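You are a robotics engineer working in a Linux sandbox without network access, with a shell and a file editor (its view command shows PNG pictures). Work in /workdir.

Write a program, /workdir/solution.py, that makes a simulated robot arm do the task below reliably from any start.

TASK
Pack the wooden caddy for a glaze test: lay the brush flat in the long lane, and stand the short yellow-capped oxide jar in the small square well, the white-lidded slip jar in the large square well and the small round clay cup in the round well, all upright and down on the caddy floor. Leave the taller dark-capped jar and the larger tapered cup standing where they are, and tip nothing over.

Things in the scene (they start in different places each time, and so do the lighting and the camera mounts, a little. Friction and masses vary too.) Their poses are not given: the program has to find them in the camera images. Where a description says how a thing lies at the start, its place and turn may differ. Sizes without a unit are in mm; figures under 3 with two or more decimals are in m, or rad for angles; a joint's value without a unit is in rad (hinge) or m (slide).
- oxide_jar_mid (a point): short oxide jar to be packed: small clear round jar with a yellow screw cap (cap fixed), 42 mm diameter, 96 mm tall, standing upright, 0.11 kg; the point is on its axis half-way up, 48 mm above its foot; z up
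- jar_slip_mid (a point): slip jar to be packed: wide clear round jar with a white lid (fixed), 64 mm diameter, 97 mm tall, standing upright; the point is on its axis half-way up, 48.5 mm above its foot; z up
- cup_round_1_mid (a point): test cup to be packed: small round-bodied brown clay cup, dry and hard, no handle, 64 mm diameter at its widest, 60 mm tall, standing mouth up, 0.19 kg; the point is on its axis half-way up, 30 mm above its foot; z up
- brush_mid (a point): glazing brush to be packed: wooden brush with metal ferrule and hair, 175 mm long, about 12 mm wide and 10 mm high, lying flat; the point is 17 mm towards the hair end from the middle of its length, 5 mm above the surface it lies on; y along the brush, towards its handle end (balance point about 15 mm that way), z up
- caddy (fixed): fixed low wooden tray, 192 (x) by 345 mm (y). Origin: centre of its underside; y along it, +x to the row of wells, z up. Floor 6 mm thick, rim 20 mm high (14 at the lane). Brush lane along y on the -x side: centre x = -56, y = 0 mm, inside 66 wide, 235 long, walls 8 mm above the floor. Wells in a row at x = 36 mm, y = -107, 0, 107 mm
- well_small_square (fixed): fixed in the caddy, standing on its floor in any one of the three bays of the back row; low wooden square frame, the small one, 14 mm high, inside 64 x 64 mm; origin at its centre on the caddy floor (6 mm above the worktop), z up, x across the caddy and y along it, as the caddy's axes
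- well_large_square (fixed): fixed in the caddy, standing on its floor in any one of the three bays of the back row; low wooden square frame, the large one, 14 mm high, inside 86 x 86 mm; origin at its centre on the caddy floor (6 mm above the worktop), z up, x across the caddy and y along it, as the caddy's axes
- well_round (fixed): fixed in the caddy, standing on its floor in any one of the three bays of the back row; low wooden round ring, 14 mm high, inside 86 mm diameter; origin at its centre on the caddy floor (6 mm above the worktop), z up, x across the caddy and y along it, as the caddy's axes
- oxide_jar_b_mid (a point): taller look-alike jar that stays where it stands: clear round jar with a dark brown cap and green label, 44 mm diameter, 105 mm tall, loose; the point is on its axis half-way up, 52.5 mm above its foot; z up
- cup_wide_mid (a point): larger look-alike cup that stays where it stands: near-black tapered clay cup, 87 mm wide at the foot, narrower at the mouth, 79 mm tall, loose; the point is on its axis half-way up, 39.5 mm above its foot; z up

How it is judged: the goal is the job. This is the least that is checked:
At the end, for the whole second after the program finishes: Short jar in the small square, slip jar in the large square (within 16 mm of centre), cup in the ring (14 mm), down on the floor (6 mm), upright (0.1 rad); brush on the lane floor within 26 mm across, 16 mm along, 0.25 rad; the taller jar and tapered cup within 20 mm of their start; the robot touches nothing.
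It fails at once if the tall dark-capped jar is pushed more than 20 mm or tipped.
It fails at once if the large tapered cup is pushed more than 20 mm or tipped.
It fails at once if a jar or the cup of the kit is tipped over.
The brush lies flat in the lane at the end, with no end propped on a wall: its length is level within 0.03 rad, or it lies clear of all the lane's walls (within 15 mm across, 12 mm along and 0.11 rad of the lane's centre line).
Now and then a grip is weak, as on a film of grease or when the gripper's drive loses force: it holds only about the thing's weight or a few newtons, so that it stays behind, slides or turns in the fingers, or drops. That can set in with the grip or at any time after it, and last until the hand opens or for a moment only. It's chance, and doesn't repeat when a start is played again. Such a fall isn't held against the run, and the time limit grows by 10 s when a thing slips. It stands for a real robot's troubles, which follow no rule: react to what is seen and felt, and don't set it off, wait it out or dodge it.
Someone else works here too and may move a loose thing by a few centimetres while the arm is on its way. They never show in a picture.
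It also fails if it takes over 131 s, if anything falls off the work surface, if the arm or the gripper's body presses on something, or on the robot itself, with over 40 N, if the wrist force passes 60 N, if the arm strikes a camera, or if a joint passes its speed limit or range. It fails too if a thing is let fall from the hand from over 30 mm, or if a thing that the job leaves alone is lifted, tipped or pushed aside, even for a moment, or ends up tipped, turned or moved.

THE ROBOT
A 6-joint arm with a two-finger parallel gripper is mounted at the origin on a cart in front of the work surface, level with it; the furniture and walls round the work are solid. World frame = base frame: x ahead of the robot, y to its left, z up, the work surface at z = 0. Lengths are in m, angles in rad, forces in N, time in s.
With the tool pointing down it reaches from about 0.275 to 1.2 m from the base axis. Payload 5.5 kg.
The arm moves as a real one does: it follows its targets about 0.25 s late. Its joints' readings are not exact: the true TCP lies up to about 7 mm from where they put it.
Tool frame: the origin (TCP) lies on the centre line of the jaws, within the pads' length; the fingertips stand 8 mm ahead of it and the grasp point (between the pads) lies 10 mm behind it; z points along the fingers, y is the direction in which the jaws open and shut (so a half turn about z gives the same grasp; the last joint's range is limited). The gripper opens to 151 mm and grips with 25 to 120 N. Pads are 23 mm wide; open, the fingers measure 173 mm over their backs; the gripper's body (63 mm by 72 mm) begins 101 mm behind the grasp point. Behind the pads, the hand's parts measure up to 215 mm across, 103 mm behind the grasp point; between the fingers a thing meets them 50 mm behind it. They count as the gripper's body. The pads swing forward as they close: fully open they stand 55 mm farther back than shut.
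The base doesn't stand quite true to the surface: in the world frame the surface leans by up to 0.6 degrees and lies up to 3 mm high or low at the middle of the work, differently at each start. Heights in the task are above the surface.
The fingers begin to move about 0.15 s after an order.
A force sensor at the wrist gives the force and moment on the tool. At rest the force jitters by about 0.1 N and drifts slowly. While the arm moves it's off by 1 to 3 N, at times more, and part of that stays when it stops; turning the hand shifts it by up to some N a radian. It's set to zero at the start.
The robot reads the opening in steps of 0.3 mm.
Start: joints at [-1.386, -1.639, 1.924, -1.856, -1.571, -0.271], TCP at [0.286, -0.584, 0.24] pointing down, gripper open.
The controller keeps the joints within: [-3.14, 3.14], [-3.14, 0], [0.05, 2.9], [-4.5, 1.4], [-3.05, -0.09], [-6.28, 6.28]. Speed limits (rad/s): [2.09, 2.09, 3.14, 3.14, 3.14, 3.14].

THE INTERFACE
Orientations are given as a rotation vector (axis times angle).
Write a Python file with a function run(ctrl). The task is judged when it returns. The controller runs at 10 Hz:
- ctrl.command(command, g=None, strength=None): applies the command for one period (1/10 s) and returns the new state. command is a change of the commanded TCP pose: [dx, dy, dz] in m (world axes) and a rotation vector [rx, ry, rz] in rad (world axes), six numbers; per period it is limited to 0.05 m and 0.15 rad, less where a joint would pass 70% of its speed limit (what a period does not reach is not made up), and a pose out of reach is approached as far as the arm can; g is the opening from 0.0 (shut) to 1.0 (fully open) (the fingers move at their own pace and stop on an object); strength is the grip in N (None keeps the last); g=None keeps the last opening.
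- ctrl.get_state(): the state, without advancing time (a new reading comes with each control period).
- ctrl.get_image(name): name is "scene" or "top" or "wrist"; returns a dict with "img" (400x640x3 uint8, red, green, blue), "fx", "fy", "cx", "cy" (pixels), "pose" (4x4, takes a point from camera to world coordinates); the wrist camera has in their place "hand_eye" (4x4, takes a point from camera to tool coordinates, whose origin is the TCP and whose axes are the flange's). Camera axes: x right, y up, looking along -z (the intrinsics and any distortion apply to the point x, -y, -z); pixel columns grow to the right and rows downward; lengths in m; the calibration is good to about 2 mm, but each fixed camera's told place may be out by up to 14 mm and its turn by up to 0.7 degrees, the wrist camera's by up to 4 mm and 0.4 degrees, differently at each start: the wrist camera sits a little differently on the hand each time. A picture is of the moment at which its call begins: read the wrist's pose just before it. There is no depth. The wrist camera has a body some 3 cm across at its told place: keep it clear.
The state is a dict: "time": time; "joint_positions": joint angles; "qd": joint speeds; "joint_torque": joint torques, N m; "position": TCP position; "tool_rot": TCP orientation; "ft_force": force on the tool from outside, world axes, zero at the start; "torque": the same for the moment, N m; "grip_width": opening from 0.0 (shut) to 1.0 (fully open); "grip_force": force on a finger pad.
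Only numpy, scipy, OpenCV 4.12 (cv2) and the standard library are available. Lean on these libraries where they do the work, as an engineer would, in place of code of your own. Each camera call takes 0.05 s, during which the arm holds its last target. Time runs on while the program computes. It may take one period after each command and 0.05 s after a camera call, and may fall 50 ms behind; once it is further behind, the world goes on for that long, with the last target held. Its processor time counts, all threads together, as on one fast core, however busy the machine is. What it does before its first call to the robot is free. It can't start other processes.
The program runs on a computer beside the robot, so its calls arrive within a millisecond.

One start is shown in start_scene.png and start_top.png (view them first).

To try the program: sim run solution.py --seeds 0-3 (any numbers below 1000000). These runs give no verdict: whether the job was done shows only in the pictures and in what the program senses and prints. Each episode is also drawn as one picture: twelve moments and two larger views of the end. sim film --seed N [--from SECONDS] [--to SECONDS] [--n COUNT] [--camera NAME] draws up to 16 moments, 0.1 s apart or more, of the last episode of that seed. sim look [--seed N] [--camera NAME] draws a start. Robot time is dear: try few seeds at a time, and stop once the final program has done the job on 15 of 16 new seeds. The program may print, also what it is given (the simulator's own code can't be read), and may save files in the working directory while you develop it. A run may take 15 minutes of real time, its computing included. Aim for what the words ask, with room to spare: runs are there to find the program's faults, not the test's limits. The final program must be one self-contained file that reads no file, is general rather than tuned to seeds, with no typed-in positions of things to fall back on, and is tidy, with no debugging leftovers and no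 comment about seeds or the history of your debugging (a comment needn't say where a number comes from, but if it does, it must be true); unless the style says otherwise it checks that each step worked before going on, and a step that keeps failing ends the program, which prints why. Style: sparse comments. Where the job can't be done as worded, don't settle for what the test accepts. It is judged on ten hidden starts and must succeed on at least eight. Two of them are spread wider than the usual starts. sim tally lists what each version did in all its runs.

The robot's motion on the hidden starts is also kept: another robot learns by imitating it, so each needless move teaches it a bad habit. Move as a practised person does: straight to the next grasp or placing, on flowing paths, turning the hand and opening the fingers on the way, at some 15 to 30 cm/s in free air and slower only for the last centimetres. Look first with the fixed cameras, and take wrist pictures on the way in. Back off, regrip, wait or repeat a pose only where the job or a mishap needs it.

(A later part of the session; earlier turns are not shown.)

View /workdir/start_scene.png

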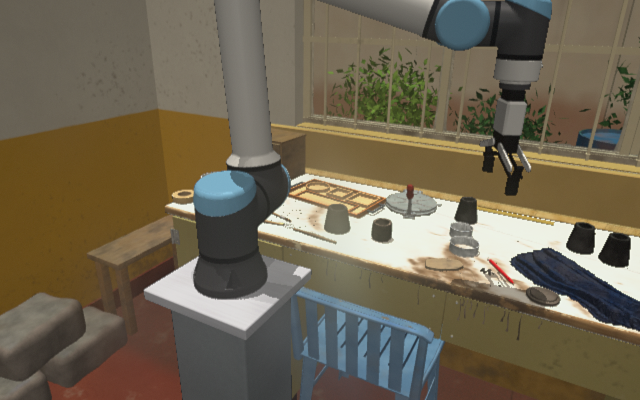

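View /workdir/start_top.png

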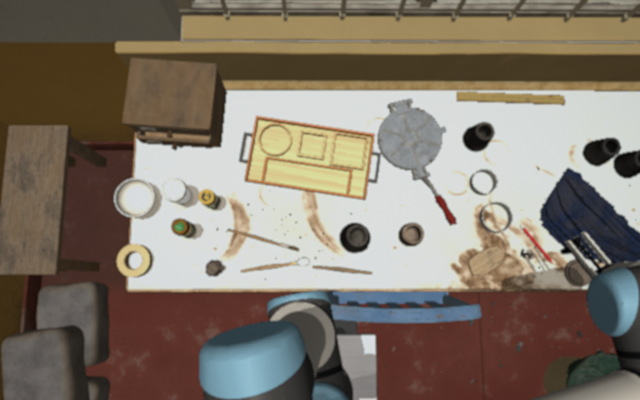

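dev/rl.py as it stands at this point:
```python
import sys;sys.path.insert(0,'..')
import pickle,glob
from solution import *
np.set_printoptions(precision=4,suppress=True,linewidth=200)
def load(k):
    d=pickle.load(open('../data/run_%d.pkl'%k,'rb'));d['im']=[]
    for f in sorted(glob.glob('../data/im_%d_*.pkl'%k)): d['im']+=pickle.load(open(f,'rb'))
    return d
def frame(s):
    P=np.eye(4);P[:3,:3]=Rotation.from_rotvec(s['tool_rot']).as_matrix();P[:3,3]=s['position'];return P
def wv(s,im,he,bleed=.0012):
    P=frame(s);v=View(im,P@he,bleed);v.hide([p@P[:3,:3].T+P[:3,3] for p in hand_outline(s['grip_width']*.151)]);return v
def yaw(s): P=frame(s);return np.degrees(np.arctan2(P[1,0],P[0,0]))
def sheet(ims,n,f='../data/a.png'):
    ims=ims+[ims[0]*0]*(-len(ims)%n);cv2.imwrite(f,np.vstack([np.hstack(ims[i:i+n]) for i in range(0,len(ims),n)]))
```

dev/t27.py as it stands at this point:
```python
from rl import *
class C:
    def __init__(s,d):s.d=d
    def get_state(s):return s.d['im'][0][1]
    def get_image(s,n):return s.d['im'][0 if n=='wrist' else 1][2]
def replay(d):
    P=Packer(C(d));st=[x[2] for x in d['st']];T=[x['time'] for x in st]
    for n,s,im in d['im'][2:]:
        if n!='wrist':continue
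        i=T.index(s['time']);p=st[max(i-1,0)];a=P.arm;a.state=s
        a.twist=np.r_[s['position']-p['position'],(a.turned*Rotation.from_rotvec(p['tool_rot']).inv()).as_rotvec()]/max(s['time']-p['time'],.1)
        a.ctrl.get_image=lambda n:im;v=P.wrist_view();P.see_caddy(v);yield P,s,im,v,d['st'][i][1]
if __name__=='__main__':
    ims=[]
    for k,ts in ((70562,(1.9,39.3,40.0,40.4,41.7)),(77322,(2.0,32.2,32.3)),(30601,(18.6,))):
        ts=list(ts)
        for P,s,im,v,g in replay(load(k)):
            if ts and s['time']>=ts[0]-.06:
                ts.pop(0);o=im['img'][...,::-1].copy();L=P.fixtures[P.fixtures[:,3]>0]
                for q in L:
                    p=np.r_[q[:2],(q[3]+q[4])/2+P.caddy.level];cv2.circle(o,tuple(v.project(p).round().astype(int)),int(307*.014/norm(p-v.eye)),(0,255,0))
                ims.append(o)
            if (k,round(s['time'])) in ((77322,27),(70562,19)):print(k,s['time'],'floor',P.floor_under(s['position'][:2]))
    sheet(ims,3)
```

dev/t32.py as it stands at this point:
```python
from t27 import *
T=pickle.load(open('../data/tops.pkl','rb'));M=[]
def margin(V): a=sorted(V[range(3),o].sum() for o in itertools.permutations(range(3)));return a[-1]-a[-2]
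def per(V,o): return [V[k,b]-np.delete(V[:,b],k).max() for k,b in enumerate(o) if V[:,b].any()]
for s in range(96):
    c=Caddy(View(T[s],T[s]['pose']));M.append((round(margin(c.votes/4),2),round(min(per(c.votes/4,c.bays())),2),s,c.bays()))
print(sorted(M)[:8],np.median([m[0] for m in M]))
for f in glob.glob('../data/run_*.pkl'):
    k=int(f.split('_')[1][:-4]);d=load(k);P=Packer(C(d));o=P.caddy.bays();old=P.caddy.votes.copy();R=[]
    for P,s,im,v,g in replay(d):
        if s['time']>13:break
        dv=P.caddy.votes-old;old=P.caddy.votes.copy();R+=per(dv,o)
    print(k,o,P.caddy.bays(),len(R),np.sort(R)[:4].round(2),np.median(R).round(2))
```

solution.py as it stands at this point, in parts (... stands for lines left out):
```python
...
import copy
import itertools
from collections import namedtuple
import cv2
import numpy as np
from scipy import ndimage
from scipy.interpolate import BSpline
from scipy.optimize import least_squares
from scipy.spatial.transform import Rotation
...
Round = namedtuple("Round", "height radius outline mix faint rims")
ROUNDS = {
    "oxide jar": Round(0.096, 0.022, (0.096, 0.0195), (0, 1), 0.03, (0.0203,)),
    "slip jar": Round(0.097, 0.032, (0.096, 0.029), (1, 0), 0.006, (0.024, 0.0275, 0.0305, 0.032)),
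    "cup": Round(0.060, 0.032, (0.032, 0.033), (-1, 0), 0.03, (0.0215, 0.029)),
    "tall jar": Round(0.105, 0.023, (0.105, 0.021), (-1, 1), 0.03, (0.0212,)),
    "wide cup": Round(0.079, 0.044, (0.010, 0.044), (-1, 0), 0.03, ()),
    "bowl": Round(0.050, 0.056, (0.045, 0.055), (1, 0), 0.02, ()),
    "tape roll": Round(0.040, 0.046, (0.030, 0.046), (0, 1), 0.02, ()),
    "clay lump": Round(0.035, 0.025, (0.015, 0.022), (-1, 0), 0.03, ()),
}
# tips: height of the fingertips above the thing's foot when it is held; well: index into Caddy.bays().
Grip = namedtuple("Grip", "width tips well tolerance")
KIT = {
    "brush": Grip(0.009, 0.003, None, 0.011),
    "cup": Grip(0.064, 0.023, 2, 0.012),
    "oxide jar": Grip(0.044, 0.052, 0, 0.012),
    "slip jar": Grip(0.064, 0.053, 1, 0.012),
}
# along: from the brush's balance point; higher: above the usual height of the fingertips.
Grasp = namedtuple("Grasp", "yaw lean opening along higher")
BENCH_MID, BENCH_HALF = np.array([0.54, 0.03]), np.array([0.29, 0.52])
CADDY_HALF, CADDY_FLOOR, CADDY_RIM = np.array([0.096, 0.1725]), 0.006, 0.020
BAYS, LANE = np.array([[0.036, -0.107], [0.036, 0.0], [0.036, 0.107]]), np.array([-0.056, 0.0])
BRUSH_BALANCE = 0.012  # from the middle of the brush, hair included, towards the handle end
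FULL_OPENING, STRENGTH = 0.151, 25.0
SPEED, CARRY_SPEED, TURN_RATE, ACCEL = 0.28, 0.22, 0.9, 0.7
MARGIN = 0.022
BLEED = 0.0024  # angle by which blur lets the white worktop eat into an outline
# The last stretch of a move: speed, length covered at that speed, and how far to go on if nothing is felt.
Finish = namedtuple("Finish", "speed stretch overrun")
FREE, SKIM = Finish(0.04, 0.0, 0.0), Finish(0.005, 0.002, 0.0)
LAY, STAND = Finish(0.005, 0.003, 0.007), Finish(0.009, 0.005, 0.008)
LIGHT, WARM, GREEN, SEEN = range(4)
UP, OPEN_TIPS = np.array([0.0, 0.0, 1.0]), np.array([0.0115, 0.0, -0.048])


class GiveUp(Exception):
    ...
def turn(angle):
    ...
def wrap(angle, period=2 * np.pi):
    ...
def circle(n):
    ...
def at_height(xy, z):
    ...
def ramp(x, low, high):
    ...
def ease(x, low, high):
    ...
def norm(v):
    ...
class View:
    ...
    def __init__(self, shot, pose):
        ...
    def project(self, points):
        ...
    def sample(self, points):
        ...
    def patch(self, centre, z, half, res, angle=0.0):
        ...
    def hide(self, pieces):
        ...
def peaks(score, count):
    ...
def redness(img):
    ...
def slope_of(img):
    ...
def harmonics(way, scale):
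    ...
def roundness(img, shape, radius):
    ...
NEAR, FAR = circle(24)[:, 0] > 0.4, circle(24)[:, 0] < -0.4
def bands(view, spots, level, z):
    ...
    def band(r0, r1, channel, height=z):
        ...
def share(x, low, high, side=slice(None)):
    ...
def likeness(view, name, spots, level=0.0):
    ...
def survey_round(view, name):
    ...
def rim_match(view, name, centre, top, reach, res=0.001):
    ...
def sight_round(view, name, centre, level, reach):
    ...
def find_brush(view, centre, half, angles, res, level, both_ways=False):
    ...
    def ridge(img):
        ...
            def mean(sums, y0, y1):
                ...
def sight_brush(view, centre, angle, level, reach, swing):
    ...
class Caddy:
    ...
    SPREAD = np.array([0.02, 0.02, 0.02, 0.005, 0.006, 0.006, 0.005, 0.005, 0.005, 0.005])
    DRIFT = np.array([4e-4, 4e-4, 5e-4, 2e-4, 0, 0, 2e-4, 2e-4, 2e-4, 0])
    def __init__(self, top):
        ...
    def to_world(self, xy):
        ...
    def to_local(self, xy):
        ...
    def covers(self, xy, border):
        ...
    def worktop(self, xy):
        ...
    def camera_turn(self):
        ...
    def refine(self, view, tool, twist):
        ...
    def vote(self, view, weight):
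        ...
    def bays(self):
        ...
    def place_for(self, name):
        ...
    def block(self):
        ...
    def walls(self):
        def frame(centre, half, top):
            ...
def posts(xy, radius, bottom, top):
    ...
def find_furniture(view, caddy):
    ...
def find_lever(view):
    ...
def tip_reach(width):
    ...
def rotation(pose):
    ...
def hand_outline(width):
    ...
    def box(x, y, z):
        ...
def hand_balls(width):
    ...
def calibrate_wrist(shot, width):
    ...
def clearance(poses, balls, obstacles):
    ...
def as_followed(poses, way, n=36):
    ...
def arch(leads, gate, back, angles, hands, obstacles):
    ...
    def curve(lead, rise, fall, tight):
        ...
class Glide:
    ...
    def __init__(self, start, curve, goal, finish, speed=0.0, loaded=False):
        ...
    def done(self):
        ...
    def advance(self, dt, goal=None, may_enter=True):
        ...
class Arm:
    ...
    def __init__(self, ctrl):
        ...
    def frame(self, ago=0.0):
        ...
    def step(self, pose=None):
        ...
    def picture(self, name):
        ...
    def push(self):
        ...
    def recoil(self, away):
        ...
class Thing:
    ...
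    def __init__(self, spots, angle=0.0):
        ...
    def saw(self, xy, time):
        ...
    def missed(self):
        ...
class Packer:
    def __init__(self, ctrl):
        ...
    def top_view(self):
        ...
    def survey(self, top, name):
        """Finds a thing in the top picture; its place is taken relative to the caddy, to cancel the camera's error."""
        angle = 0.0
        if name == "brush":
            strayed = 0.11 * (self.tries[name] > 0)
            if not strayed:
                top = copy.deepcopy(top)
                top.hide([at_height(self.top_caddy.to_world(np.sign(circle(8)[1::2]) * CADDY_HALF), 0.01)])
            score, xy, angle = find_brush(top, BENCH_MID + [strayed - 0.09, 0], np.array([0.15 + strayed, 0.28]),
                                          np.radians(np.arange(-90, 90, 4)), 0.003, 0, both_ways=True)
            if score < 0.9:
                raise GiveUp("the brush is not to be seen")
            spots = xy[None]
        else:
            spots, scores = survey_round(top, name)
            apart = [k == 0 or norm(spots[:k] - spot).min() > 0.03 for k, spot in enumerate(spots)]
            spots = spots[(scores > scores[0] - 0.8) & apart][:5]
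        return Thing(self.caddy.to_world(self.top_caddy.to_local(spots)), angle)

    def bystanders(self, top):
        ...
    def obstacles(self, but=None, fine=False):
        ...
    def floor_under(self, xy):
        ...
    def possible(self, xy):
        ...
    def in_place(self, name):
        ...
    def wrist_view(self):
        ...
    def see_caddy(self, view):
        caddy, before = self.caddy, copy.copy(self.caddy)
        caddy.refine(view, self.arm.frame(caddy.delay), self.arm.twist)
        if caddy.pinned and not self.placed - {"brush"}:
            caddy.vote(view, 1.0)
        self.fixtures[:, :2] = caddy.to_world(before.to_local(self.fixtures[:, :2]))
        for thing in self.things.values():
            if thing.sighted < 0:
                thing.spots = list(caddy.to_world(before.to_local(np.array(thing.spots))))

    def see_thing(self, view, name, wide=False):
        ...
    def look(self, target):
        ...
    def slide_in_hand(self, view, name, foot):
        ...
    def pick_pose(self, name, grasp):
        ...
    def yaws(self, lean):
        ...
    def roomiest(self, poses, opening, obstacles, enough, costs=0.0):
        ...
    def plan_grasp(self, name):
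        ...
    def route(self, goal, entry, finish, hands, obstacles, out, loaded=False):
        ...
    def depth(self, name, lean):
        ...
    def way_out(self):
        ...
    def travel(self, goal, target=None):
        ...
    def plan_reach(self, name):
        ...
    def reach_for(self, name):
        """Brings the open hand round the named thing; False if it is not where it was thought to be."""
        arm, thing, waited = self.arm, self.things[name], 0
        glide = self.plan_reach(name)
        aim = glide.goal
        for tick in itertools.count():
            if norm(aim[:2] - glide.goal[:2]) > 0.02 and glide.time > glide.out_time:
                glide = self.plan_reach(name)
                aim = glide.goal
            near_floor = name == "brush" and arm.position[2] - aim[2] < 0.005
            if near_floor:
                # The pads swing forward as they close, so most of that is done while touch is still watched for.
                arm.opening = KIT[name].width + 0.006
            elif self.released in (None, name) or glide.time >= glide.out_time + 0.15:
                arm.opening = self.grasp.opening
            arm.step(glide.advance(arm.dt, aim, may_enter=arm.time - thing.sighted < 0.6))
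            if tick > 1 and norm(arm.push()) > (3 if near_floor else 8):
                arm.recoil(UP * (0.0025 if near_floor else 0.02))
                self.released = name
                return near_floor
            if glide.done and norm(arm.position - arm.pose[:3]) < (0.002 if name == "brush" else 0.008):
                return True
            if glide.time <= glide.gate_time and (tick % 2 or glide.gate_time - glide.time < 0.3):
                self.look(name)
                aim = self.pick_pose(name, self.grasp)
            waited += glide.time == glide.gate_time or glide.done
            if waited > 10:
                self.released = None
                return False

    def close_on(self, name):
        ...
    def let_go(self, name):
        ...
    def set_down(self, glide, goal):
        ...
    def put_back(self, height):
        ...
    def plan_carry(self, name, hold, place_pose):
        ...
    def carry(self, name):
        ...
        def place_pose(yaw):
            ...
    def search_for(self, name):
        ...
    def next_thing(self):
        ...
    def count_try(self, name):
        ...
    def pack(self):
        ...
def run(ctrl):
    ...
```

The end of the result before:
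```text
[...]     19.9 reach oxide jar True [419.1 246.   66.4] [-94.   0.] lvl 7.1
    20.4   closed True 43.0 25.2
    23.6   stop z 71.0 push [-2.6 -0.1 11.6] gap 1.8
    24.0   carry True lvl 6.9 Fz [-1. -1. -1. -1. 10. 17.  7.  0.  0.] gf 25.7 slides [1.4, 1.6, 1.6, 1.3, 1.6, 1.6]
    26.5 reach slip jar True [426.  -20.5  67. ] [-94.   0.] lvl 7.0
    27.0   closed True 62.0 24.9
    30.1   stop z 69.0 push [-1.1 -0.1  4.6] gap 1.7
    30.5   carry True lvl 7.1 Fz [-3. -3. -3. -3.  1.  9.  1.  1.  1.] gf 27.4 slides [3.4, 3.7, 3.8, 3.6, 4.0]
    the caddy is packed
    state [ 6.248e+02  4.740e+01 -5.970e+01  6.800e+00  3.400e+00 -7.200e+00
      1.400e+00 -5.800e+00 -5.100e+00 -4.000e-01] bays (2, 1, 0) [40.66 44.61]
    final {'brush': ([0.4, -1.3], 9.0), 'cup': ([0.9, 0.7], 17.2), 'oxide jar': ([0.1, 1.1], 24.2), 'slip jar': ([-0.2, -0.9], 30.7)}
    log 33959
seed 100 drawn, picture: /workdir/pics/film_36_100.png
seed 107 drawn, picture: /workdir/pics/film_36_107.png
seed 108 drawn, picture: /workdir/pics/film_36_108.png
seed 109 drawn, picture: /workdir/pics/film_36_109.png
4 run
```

```bash
cd /workdir/dev; python - <<'E'
from rl import *
for k,a,b in((97047,4.8,6.3),(97047,8.1,9.2),(97047,11.3,12.6),(95926,4.7,6.2)):
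  d=load(k);z=None;print(k)
  pos=np.array(d['im'][0][1]['position'])
  for c,g,s in d['st']:
    pos=pos+c[:3]
    if a<s['time']<b: print('%.2f'%s['time'],'cmd %.1f'%(pos[2]*1000),(s['position']*1000).round(1),'w %.1f gf %.1f'%(s['grip_width']*151,s['grip_force']),s['ft_force'].round(1))
E
```

View /workdir/pics/film_36_108.png

```text
97047
4.88 cmd 19.7 [483.5 131.6  21. ] w 15.1 gf 0.0 [ 0.6 -0.4 -0.4]
4.98 cmd 19.5 [483.5 131.7  20.4] w 15.1 gf 0.0 [ 0.3 -0.7 -0.1]
5.08 cmd 19.2 [483.6 131.7  20. ] w 15.1 gf 0.0 [ 0.6 -0.5  0.1]
5.18 cmd 19.1 [483.6 131.6  19.7] w 15.1 gf 0.0 [ 0.5 -0.5 -0.2]
5.28 cmd 19.1 [483.5 131.7  19.4] w 15.1 gf 0.0 [ 0.4 -0.5  0.1]
5.38 cmd 19.1 [483.6 131.6  19.3] w 8.7 gf 5.1 [-0.8 -0.2  1.9]
5.48 cmd 19.1 [483.9 131.6  19.4] w 5.9 gf 24.6 [-1.5 -0.4  7.2]
5.58 cmd 19.1 [483.9 131.6  19.4] w 6.1 gf 27.0 [-4.9  0.9 16.4]
5.68 cmd 21.1 [484.1 131.6  19.7] w 8.4 gf 6.0 [ 0.2 -0.4  3.6]
5.83 cmd 26.1 [483.6 131.7  20.3] w 8.9 gf 0.4 [ 0.6 -0.5 -0.2]
5.93 cmd 32.1 [483.5 131.7  22.4] w 5.9 gf 0.4 [ 0.4 -0.4  0.3]
6.08 cmd 45.1 [483.5 131.6  27.9] w 0.0 gf 0.0 [ 0.1 -0.3 -1.3]
6.18 cmd 45.1 [483.6 131.6  33.8] w 0.0 gf 0.0 [ 0.1 -0.3 -0.1]
6.28 cmd 45.1 [483.8 131.6  39.1] w 6.4 gf 0.0 [0.9 0.2 0.3]
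97047
8.18 cmd 19.2 [483.  131.8  19.5] w 15.1 gf 0.0 [ 0.5 -0.1 -0.2]
8.28 cmd 19.2 [483.  131.7  19.4] w 8.7 gf 4.4 [-0.4 -0.3  1.2]
8.38 cmd 19.2 [483.4 131.7  19.6] w 5.9 gf 24.7 [-1.8 -0.4  7. ]
8.48 cmd 19.2 [483.3 131.7  19.6] w 5.9 gf 27.0 [-5.   0.4 15.7]
8.58 cmd 21.3 [483.6 131.7  19.8] w 8.1 gf 6.0 [ 0.2 -0.1  3.7]
8.73 cmd 26.3 [483.  131.7  20.4] w 8.7 gf 0.6 [ 0.3 -0.5 -0.3]
8.83 cmd 32.3 [483.  131.7  22.5] w 5.0 gf 1.1 [-0.  -0.8  1.2]
8.98 cmd 45.3 [483.  131.7  28. ] w 0.0 gf 0.0 [ 0.2 -0.2 -0.8]
9.08 cmd 45.3 [483.  131.7  33.9] w 0.0 gf 0.0 [ 0.2 -0.1 -0.6]
9.18 cmd 45.3 [483.2 131.7  39.2] w 6.4 gf 0.0 [ 0.3 -0.2  0.6]
97047
11.38 cmd 17.5 [482.5 131.8  18.6] w 15.1 gf 0.0 [ 0.5 -0.3 -0. ]
11.48 cmd 17.3 [482.5 131.8  18.1] w 15.1 gf 0.0 [ 0.3 -0.   0.3]
11.58 cmd 17.2 [482.5 131.9  17.8] w 15.1 gf 0.0 [ 0.4 -0.4  0.2]
11.68 cmd 17.2 [482.5 131.8  17.5] w 15.1 gf 0.0 [ 0.5 -0.6  0.1]
11.78 cmd 17.2 [482.5 131.9  17.4] w 8.9 gf 11.7 [-1.6 -0.2 11. ]
11.88 cmd 17.2 [482.9 131.8  17.6] w 7.3 gf 24.9 [-2.2 -0.2  8.7]
11.98 cmd 17.2 [482.9 131.8  17.6] w 7.3 gf 25.0 [-2.4 -0.3  9.4]
12.08 cmd 19.3 [482.9 131.8  17.7] w 7.3 gf 24.8 [-1.4 -0.3  6.4]
12.23 cmd 24.2 [482.5 131.8  18.4] w 7.0 gf 25.0 [ 0.3 -0.3 -0.6]
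12.33 cmd 30.3 [482.4 131.8  20.4] w 7.0 gf 25.0 [ 0.7  0.  -1. ]
12.48 cmd 43.3 [482.4 131.8  26. ] w 7.0 gf 25.0 [ 0.4 -0.8 -1.2]
12.58 cmd 54.4 [482.5 131.7  32.2] w 7.0 gf 25.0 [-0.1 -0.1  0.3]
95926
4.74 cmd 12.4 [422.5 178.2  14.9] w 29.1 gf 0.0 [ 0.4 -0.2  0.2]
4.84 cmd 11.9 [422.5 178.2  13.7] w 29.1 gf 0.0 [0.1 0.2 0.6]
4.94 cmd 11.4 [422.5 178.3  12.9] w 22.6 gf 0.0 [-0.5  0.4  0.4]
5.04 cmd 11.0 [422.5 178.3  12.2] w 15.1 gf 0.0 [-0.4  0.1  0.5]
5.14 cmd 10.7 [422.5 178.3  11.7] w 15.1 gf 0.0 [-0.4 -0.   0.7]
5.24 cmd 10.5 [422.5 178.3  11.2] w 15.1 gf 3.0 [-1.6  0.1  6. ]
5.34 cmd 13.7 [422.6 178.3  11.2] w 15.1 gf 5.0 [-5.7 -0.3 10.6]
5.44 cmd 13.7 [422.5 178.3  11.8] w 15.1 gf 0.0 [-0.3 -0.1  0.3]
5.54 cmd 13.7 [422.5 178.3  12.6] w 8.7 gf 9.1 [-1.4  0.   3.7]
5.64 cmd 13.7 [422.6 178.3  13.2] w 6.7 gf 25.6 [-0.4 -0.1  0. ]
5.74 cmd 13.7 [422.5 178.3  13.5] w 6.7 gf 25.6 [-0.3 -0.2  0.2]
5.84 cmd 15.8 [422.5 178.3  13.7] w 6.7 gf 25.6 [-0.2 -0.  -0. ]
5.99 cmd 20.7 [422.5 178.3  14.8] w 6.7 gf 25.6 [-0.1  0.3 -0. ]
6.09 cmd 26.8 [422.4 178.3  16.9] w 6.7 gf 25.6 [-0.   0.2  0.1]
```

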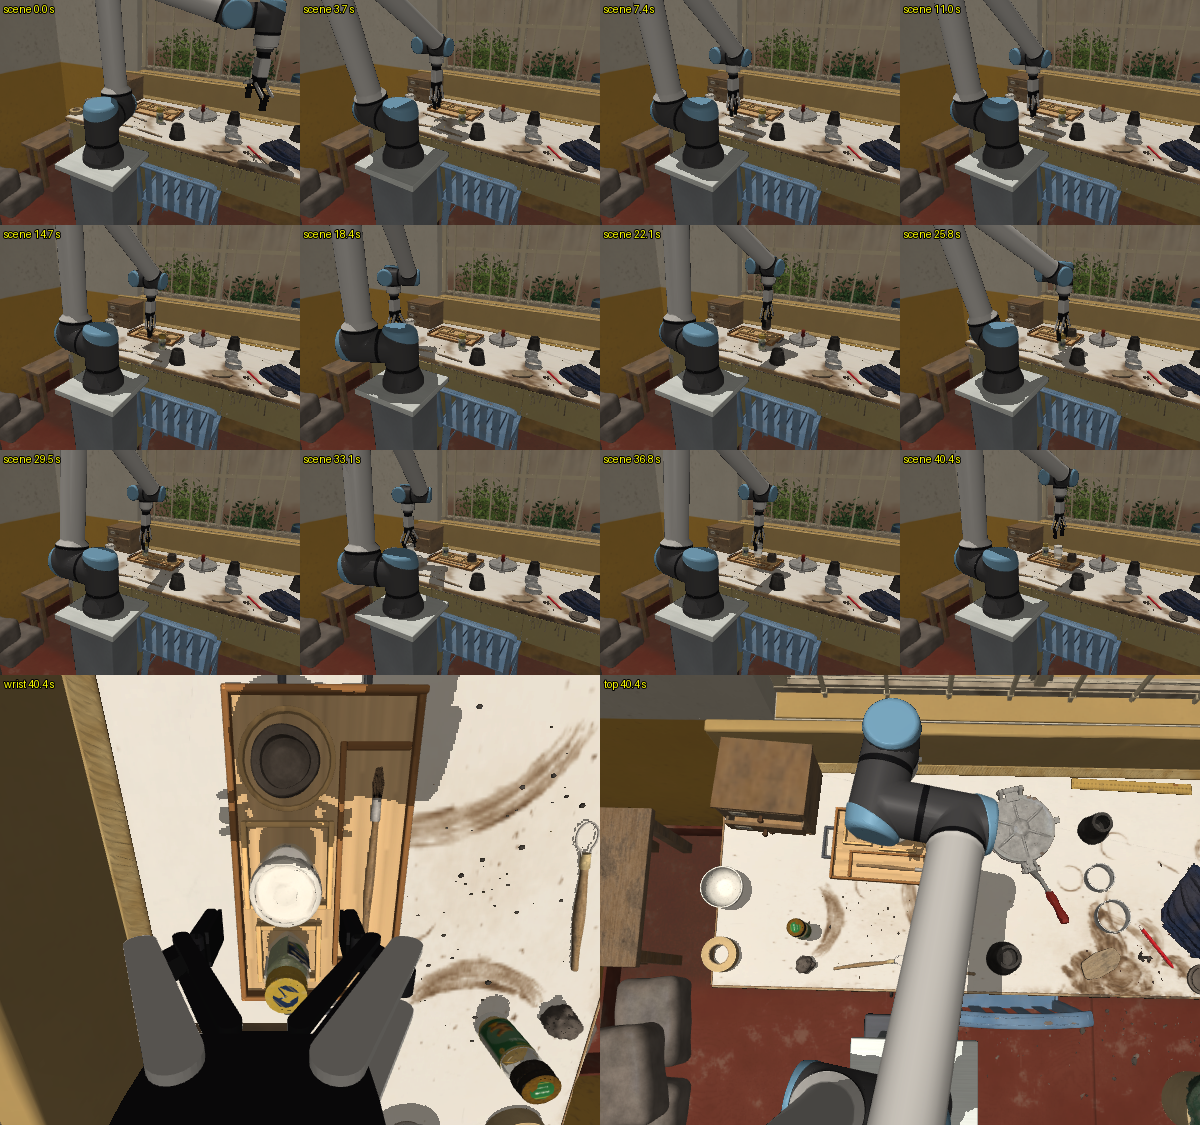

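```bash
cd /workdir/dev; cat > t43.py <<'E'
from t27 import *
from multiprocessing import Pool
def w(k):
    d=load(k);s0=next(x[2] for x in d['st'] if x[1]==0);xy=s0['position'][:2];r=[];tp=None
    for P,s,im,v,_ in replay(d):
        c=P.caddy;h=np.r_[1,xy-c.xy]
        if tp is None and c.pinned: tp=s['time']
        if s['time']<s0['time']: a=(c.worktop(xy),np.sqrt(h@c.covariance[3:6,3:6]@h),np.sqrt(c.covariance[3,3]))
        r.append(c.worktop(xy))
    return k,round(tp,1),xy.round(2),(np.array(a)*1000).round(1),round(np.median(r[len(r)//2:])*1000,1)
for r in Pool(4).map(w,[int(f.split('_')[1][:-4]) for f in glob.glob('../data/run_*.pkl')]):print(*r)
E
python t43.py
```

```text
24197 1.8 [0.47 0.14] [6.  1.6 1.4] 4.2
30601 1.9 [0.42 0.1 ] [5.1 1.4 1.3] 2.9
97047 1.8 [0.48 0.13] [8.3 1.6 1.3] 6.9
81080 1.8 [0.45 0.05] [6.  1.6 1.3] 4.5
33959 1.8 [0.5  0.16] [6.9 1.3 1.1] 5.7
87035 2.1 [ 0.46 -0.05] [7.1 1.6 1.2] 6.8
38586 1.8 [0.53 0.14] [4.6 1.5 1.2] 3.2
83450 1.7 [0.44 0.04] [1.3 2.2 1.9] 1.7
48496 2.0 [0.5  0.03] [6.5 1.8 1.5] 5.1
77183 1.7 [0.43 0.11] [4.  1.5 1.3] 1.1
61361 1.7 [0.44 0.18] [1.8 1.1 1.1] 1.8
95926 2.8 [0.42 0.18] [-0.5  1.9  1.9] 3.2
43210 1.8 [0.43 0.14] [4.9 1.2 1. ] 3.7
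77322 1.8 [0.44 0.09] [3.9 1.6 1.3] 2.8
86584 1.8 [0.44 0.16] [4.9 1.5 1.3] 2.5
45960 2.1 [0.44 0.17] [4.6 1.2 1.3] 2.9
10815 2.1 [0.41 0.13] [6.2 1.6 1.6] 4.1
45348 1.9 [0.43 0.1 ] [4.5 1.2 1.1] 3.8
70562 1.8 [0.44 0.03] [1.4 2.  1.6] 0.9
878 1.8 [0.43 0.09] [6.7 1.5 1.1] 4.6
```

```bash
cd /workdir && python - <<'E'
s=open('solution.py').read()
def rep(a,b):
    global s
    assert s.count(a)==1,(s.count(a),a)
    s=s.replace(a,b)
rep('"brush": Grip(0.009, 0.003,','"brush": Grip(0.009, 0.002,')
rep("Finish(0.005, 0.002, 0.0)","Finish(0.005, 0.0025, 0.0)")
rep("(0.0025 if near_floor else 0.02)","(0.002 if near_floor else 0.02)")
rep("np.array([0.15 + strayed, 0.28])","np.array([0.15 + strayed, 0.32])")
open('solution.py','w').write(s)
E
awk 'length>120{print FILENAME":"FNR": "length": "$0}' solution.py; python -m pyflakes solution.py 2>&1 | head; grep -n "#" solution.py; wc -l solution.py; sed -n '/^class Packer/,/# Looking/p' solution.py;  sed -n '/def close_on/,$p' solution.py
```

```text
solution.py:326: 123:     _, xy, angle = find_brush(view, centre, np.full(2, reach), angle + np.arange(-swing, swing + 0.01, 0.05), 0.003, level)
solution.py:884: 121:             costs = np.array([0.001 * rank + 0.1 * abs(g.along) + 0.2 * g.higher + 0.004 * (g.lean > 0) for g in grasps])
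solution.py:1080: 124:                     view.hide([foot + np.vstack([at_height(circle(12) * shape.radius, z) for z in (-slide, shape.height)])])
19:# outline: height and radius of the circle seen from afar; mix: brightness and warmth that are higher inside it;
20:# rims: radii of the circles on its top, seen from close by.
32:# tips: height of the fingertips above the thing's foot when it is held; well: index into Caddy.bays().
40:# along: from the brush's balance point; higher: above the usual height of the fingertips.
45:BRUSH_BALANCE = 0.012  # from the middle of the brush, hair included, towards the handle end
49:BLEED = 0.0024  # angle by which blur lets the white worktop eat into an outline
50:# The last stretch of a move: speed, length covered at that speed, and how far to go on if nothing is felt.
94:# ---------------------------------------------------------------- seeing
211:    # The white lid: the jar shows as a grey crescent towards the camera, and elsewhere its edge is faint.
261:        # The lid is white, and its rim is a fine relief, unlike a steel ring, a stain or the inside of the bowl.
394:            # The outline is the rim's top where a side faces away from the camera, otherwise its foot.
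501:# ---------------------------------------------------------------- the hand
563:# ---------------------------------------------------------------- planning
698:# ---------------------------------------------------------------- the job
785:    # Looking.
839:        # The lower edge of a cap fits too, so the highest good fit counts.
844:    # Choosing poses.
892:    # Moving.
904:            # A leaning hand is under something, and may have to leave sideways.
910:        # Things away from both ends get extra room, as they have not been seen closely.
968:                # The pads swing forward as they close, so most of that is done while touch is still watched for.
1155 solution.py
class Packer:
    def __init__(self, ctrl):
        self.arm = Arm(ctrl)
        self.home = self.arm.pose.copy()
        self.grasp, self.released, self.placed, self.tries = None, None, set(), dict.fromkeys(KIT, 0)
        self.hand_eye = calibrate_wrist(self.arm.picture("wrist"), self.arm.width)
        top = self.top_view()
        self.caddy = Caddy(top)
        self.top_caddy = copy.copy(self.caddy)
        self.things = {name: self.survey(top, name) for name in (*KIT, "tall jar")}
        self.ruled_out = np.vstack([np.zeros((0, 5)), *self.bystanders(top)])
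        self.fixtures = np.vstack([find_furniture(top, self.caddy), find_lever(top), self.ruled_out])

    def top_view(self):
        shot = self.arm.picture("top")
        return View(shot, shot["pose"])

    def survey(self, top, name):
        """Finds a thing in the top picture; its place is taken relative to the caddy, to cancel the camera's error."""
        angle = 0.0
        if name == "brush":
            strayed = 0.11 * (self.tries[name] > 0)
            if not strayed:
                top = copy.deepcopy(top)
                top.hide([at_height(self.top_caddy.to_world(np.sign(circle(8)[1::2]) * CADDY_HALF), 0.01)])
            score, xy, angle = find_brush(top, BENCH_MID + [strayed - 0.09, 0], np.array([0.15 + strayed, 0.32]),
                                          np.radians(np.arange(-90, 90, 4)), 0.003, 0, both_ways=True)
            if score < 0.9:
                raise GiveUp("the brush is not to be seen")
            spots = xy[None]
        else:
            spots, scores = survey_round(top, name)
            apart = [k == 0 or norm(spots[:k] - spot).min() > 0.03 for k, spot in enumerate(spots)]
            spots = spots[(scores > scores[0] - 0.8) & apart][:5]
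        return Thing(self.caddy.to_world(self.top_caddy.to_local(spots)), angle)

    def bystanders(self, top):
        """The round things that are left alone; the wide cup has a twin at the back of the bench."""
        taken = [thing.xy for thing in self.things.values()]
        for name in "wide cup", "wide cup", "bowl", "tape roll", "clay lump":
            for spot, score in zip(*survey_round(top, name)):
                if score > 0.8 and norm(spot - taken).min() > 0.04 and not self.caddy.covers(spot, 0):
                    taken.append(spot)
                    yield posts(spot, ROUNDS[name].radius, 0, ROUNDS[name].height)
                    break

    def obstacles(self, but=None, fine=False):
        found = [self.fixtures, self.caddy.walls() if fine else self.caddy.block()]
        for name, thing in self.things.items():
            if name != but and name in ROUNDS:
                top = ROUNDS[name].height + CADDY_FLOOR * (name in self.placed)
                found.append(posts(thing.xy, ROUNDS[name].radius, 0, top))
        return np.vstack(found) + np.array([0, 0, 0, 1, 1]) * self.caddy.level

    def floor_under(self, xy):
        return self.caddy.worktop(xy) + CADDY_FLOOR * self.caddy.covers(xy, 0)

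    def possible(self, xy):
        return (norm(self.ruled_out[:, :2] - xy) > self.ruled_out[:, 2]).all()

    def in_place(self, name):
        thing = self.things[name]
        straight = name != "brush" or abs(wrap(thing.angle - self.caddy.angle, np.pi)) < 0.12
        return straight and norm(thing.xy - self.caddy.place_for(name)) < KIT[name].tolerance

    # Looking.
    def close_on(self, name):
        arm = self.arm
        arm.opening = 0.0
        for tick in range(12):
            before = arm.width
            arm.step()
            if tick >= 2 and before - arm.width < 0.001:
                break
        if name != "brush" and arm.width < 0.003:
            self.ruled_out = np.vstack([self.ruled_out, posts(self.things[name].xy, 0.015, 0, 0)])
            self.things[name].sighted = -np.inf
        return abs(arm.width - KIT[name].width) < min(0.012, 0.8 * KIT[name].width)

    def let_go(self, name):
        arm = self.arm
        arm.opening = max(arm.width, KIT[name].width) + 0.016
        for _ in range(8):
            arm.step()
            if arm.width > arm.opening - 0.004:
                break
        arm.forces, self.released = arm.forces[-1:], name

    def set_down(self, glide, goal):
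        """Follows the glide until the held thing is felt to stand."""
        arm = self.arm
        while not glide.done:
            arm.step(glide.advance(arm.dt, goal))
            if arm.push()[2] > (2.5 if arm.position[2] - goal[2] < 0.008 else 5):
                break
        arm.recoil(UP * 0.0005)

    def put_back(self, height):
        arm = self.arm
        arm.recoil(UP * 0.007)
        pose = np.r_[arm.pose[:2], min(height, arm.pose[2] - 0.004), arm.pose[3:]]
        self.set_down(Glide(arm.pose, arm.pose[None], pose, STAND._replace(overrun=0.003)), pose)

    def plan_carry(self, name, hold, place_pose):
        arm, thing, start = self.arm, self.things[name], self.arm.pose
        if name == "brush":
            load = at_height(np.outer(np.linspace(-0.095, 0.095, 9), turn(thing.angle)[:, 1]), 0.006)
            yaw = start[3] + wrap(self.caddy.angle - thing.angle)
        else:
            load = np.vstack([at_height(circle(6) * (ROUNDS[name].radius - 0.01), z)
                              for z in np.linspace(0.008, ROUNDS[name].height - 0.008, 4)])
            yaws = self.yaws(0)
            tall = self.obstacles(but=name)
            tall = tall[tall[:, 4] > self.caddy.level + CADDY_RIM + 0.001]
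            yaw = yaws[self.roomiest([place_pose(y) for y in yaws], arm.width + 0.016, tall, 0.02)[1]]
        balls = np.vstack([hand_balls(arm.width), at_height(rotation(start).inv().apply(load) + hold, 0.01)])
        finish = LAY if name == "brush" else STAND
        return self.route(place_pose(yaw), 0.03, finish, [balls] * 2, self.obstacles(but=name), UP * 0.025, loaded=True)

    def carry(self, name):
        """Takes the held thing to its place and sets it down; False if it slipped on the way."""
        arm, thing, caddy = self.arm, self.things[name], self.caddy
        held, start = arm.width, arm.pose.copy()
        foot = at_height(thing.xy, self.floor_under(thing.xy))
        if name == "brush":
            foot[2] = start[2] - tip_reach(held) - KIT[name].tips
        hold = rotation(start).inv().apply(foot - start[:3]) * [1, 0, 1]
        slide, heights = 0.0, []

        def place_pose(yaw):
            place = caddy.place_for(name)
            pose = np.r_[place, self.floor_under(place) + slide, yaw, start[4]]
            pose[:3] -= rotation(pose).apply(hold)
            return pose

        self.placed.discard(name)
        thing.sighted = -np.inf
        glide = self.plan_carry(name, hold, place_pose)
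        aim = glide.goal
        for tick in itertools.count():
            thing.spots = [foot[:2]]
            arm.step(glide.advance(arm.dt, aim))
            foot = arm.position + arm.frame()[:3, :3] @ hold
            if arm.width < held - (0.004 if name == "brush" else 0.012):
                return False
            if glide.time > glide.gate_time + 0.15:
                break
            lifting = norm(arm.position[:2] - start[:2]) < 0.012
            if tick % 2 == 0 or lifting and name != "brush":
                view = self.wrist_view()
                if name != "brush":
                    heights += [h for h in [self.slide_in_hand(view, name, foot)] if h is not None]
                    slide = min(heights[-1 if lifting else -2:]) - heights[0] if heights else 0.0
                    slide *= slide > 0.005
                    if slide and lifting:
                        self.put_back(start[2] + slide)
                        thing.sighted = arm.time
                        return False
                    shape = ROUNDS[name]
                    view.hide([foot + np.vstack([at_height(circle(12) * shape.radius, z) for z in (-slide, shape.height)])])
                self.see_caddy(view)
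                aim = place_pose(aim[3])
        self.set_down(glide, aim)
        if arm.width < held - (0.004 if name == "brush" else 0.012):
            return False
        thing.spots, thing.angle = [caddy.place_for(name)], caddy.angle
        self.placed.add(name)
        self.let_go(name)
        return True

    def search_for(self, name):
        """Looks for a thing that has gone astray: from here, from above its last place, then with the top camera."""
        arm, thing = self.arm, self.things[name]
        recent = arm.time - 1.0
        arm.step()
        self.look(name)
        if thing.sighted < recent:
            self.travel(np.r_[thing.xy, max(0.16, arm.pose[2] + 0.02), arm.pose[3], 0], name)
        if thing.sighted < recent:
            arm.step()
            self.see_thing(self.wrist_view(), name, wide=True)
        if thing.sighted >= recent:
            return
        if name in self.placed:
            raise GiveUp(f"the {name} was set down in the caddy but cannot be seen there")
        others = [spot for spot in thing.spots[1:] if self.possible(spot)]
        if others:
            self.things[name] = Thing(others)
        else:
            self.travel(self.home)
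            self.things[name] = self.survey(self.top_view(), name)

    def next_thing(self):
        """The first thing still to be packed that has room round it, or else the one with most room."""
        rooms = {}
        for name in KIT:
            if name not in self.placed or not self.in_place(name):
                rooms[name] = self.plan_grasp(name)[1]
                if rooms[name] > 0.004:
                    break
        return max(rooms, key=rooms.get, default=None)

    def count_try(self, name):
        self.tries[name] += 1
        if self.tries[name] > 5:
            raise GiveUp(f"the {name} could not be packed and seen in its place in five tries")

    def pack(self):
        while True:
            name = self.next_thing()
            unseen = [name for name in self.placed if self.things[name].sighted < 0]
            if name is not None:
                self.count_try(name)
                if not self.reach_for(name):
                    print(f"the {name} is not where it was expected")
                    self.search_for(name)
                elif not (self.close_on(name) and self.carry(name)):
                    print(f"the {name} slipped in the hand")
                    self.let_go(name)
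                    self.search_for(name)
            elif self.released:
                self.travel(self.arm.pose + np.r_[UP * 0.1, 0, 0])
            elif unseen:
                self.count_try(unseen[0])
                self.search_for(unseen[0])
            else:
                return


def run(ctrl):
    try:
        Packer(ctrl).pack()
        print("the caddy is packed")
    except GiveUp as reason:
        print(f"stopped: {reason}")
```

```bash
cd /workdir && python - <<'E'
s=open('solution.py').read()
def rep(a,b):
    global s
    assert s.count(a)==1,(s.count(a),a)
    s=s.replace(a,b)
rep('''    _, xy, angle = find_brush(view, centre, np.full(2, reach), angle + np.arange(-swing, swing + 0.01, 0.05), 0.003, level)
''','''    angles = angle + np.arange(-swing, swing + 0.01, 0.05)
    _, xy, angle = find_brush(view, centre, np.full(2, reach), angles, 0.003, level)
''')
rep('''            costs = np.array([0.001 * rank + 0.1 * abs(g.along) + 0.2 * g.higher + 0.004 * (g.lean > 0) for g in grasps])
''','''            costs = 0.001 * rank + np.array([0.1 * abs(g.along) + 0.2 * g.higher + 0.004 * (g.lean > 0) for g in grasps])
'''.replace("costs = 0.001 * rank + np.array([","costs = np.array([").replace("for g in grasps])","for g in grasps]) + rank / 1000"))
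rep('''                    view.hide([foot + np.vstack([at_height(circle(12) * shape.radius, z) for z in (-slide, shape.height)])])
''','''                    ends = [at_height(circle(12) * shape.radius, z) for z in (-slide, shape.height)]
                    view.hide([foot + np.vstack(ends)])
''')
rep('''        self.fixtures[:, :2] = caddy.to_world(before.to_local(self.fixtures[:, :2]))
''','''        for found in self.fixtures, self.ruled_out:
            found[:, :2] = caddy.to_world(before.to_local(found[:, :2]))
''')
rep('print(f"the {name} slipped in the hand")','print(f"the grip on the {name} did not hold")')
rep('''        held, start = arm.width, arm.pose.copy()
''','''        start, lost_width = arm.pose.copy(), arm.width - (0.004 if name == "brush" else 0.012)
''')
rep("tip_reach(held)","tip_reach(arm.width)")
s=s.replace('arm.width < held - (0.004 if name == "brush" else 0.012)','arm.width < lost_width')
rep('''        if name != "brush" and arm.width < 0.003:
''','''        if name != "brush" and arm.width < 0.003:
            # Whatever was seen here is not the thing.
''')
rep('''def run(ctrl):''','''def run(ctrl):''')
open('solution.py','w').write(s)
E
awk 'length>120{print FNR": "length": "$0}' solution.py; python - <<'E'
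import ast,re
s=open('/workdir/solution.py').read();t=ast.parse(s)
names=set()
for n in ast.walk(t):
    if isinstance(n,(ast.FunctionDef,ast.ClassDef)): names.add(n.name)
    if isinstance(n,ast.Name): names.add(n.id)
    if isinstance(n,ast.Attribute) and isinstance(n.ctx,ast.Store): names.add(n.attr)
    if isinstance(n,ast.arg): names.add(n.arg)
    if isinstance(n,ast.alias): names.add(n.name)
print([n for n in names if len(re.findall(r'\b'+re.escape(n)+r'\b',s))<2])
E
sed -n '/def plan_grasp/,/return best/p' solution.py
```

```text
['float', 'Exception', 'numpy', 'dict', 'sorted', 'run', 'slice']
    def plan_grasp(self, name):
        """Tries the plainest grasps first, then narrower or leaning ones; returns the best and its room."""
        width, best = KIT[name].width, (-np.inf,)
        obstacles = self.obstacles(but=name, fine=self.caddy.covers(self.things[name].xy, 0.03))
        if name == "brush":
            enough = 0.008
            tiers = [[Grasp(-np.pi / 2, 0, width + play, along, higher) for along in np.arange(-4, 5) * 0.012]
                     for higher in (0, 0.009, 0.015) for play in (0.02, 0.014)]
        else:
            enough = 0.02
            tiers = ([Grasp(yaw, lean, width + play, 0, 0) for yaw in self.yaws(lean)]
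                     for lean in np.radians([0, 20, 35, 50, 60]) for play in (0.026, 0.018))
        for rank, grasps in enumerate(tiers):
            costs = np.array([0.1 * abs(g.along) + 0.2 * g.higher + 0.004 * (g.lean > 0) for g in grasps]) + rank / 1000
            poses = [self.pick_pose(name, g) for g in grasps]
            value, k, room = self.roomiest(poses, grasps[0].opening, obstacles, enough, costs)
            best = max(best, (value, grasps[k], room), key=lambda b: b[0])
            if best[2] > enough / 2:
                break
        return best[1:]
```

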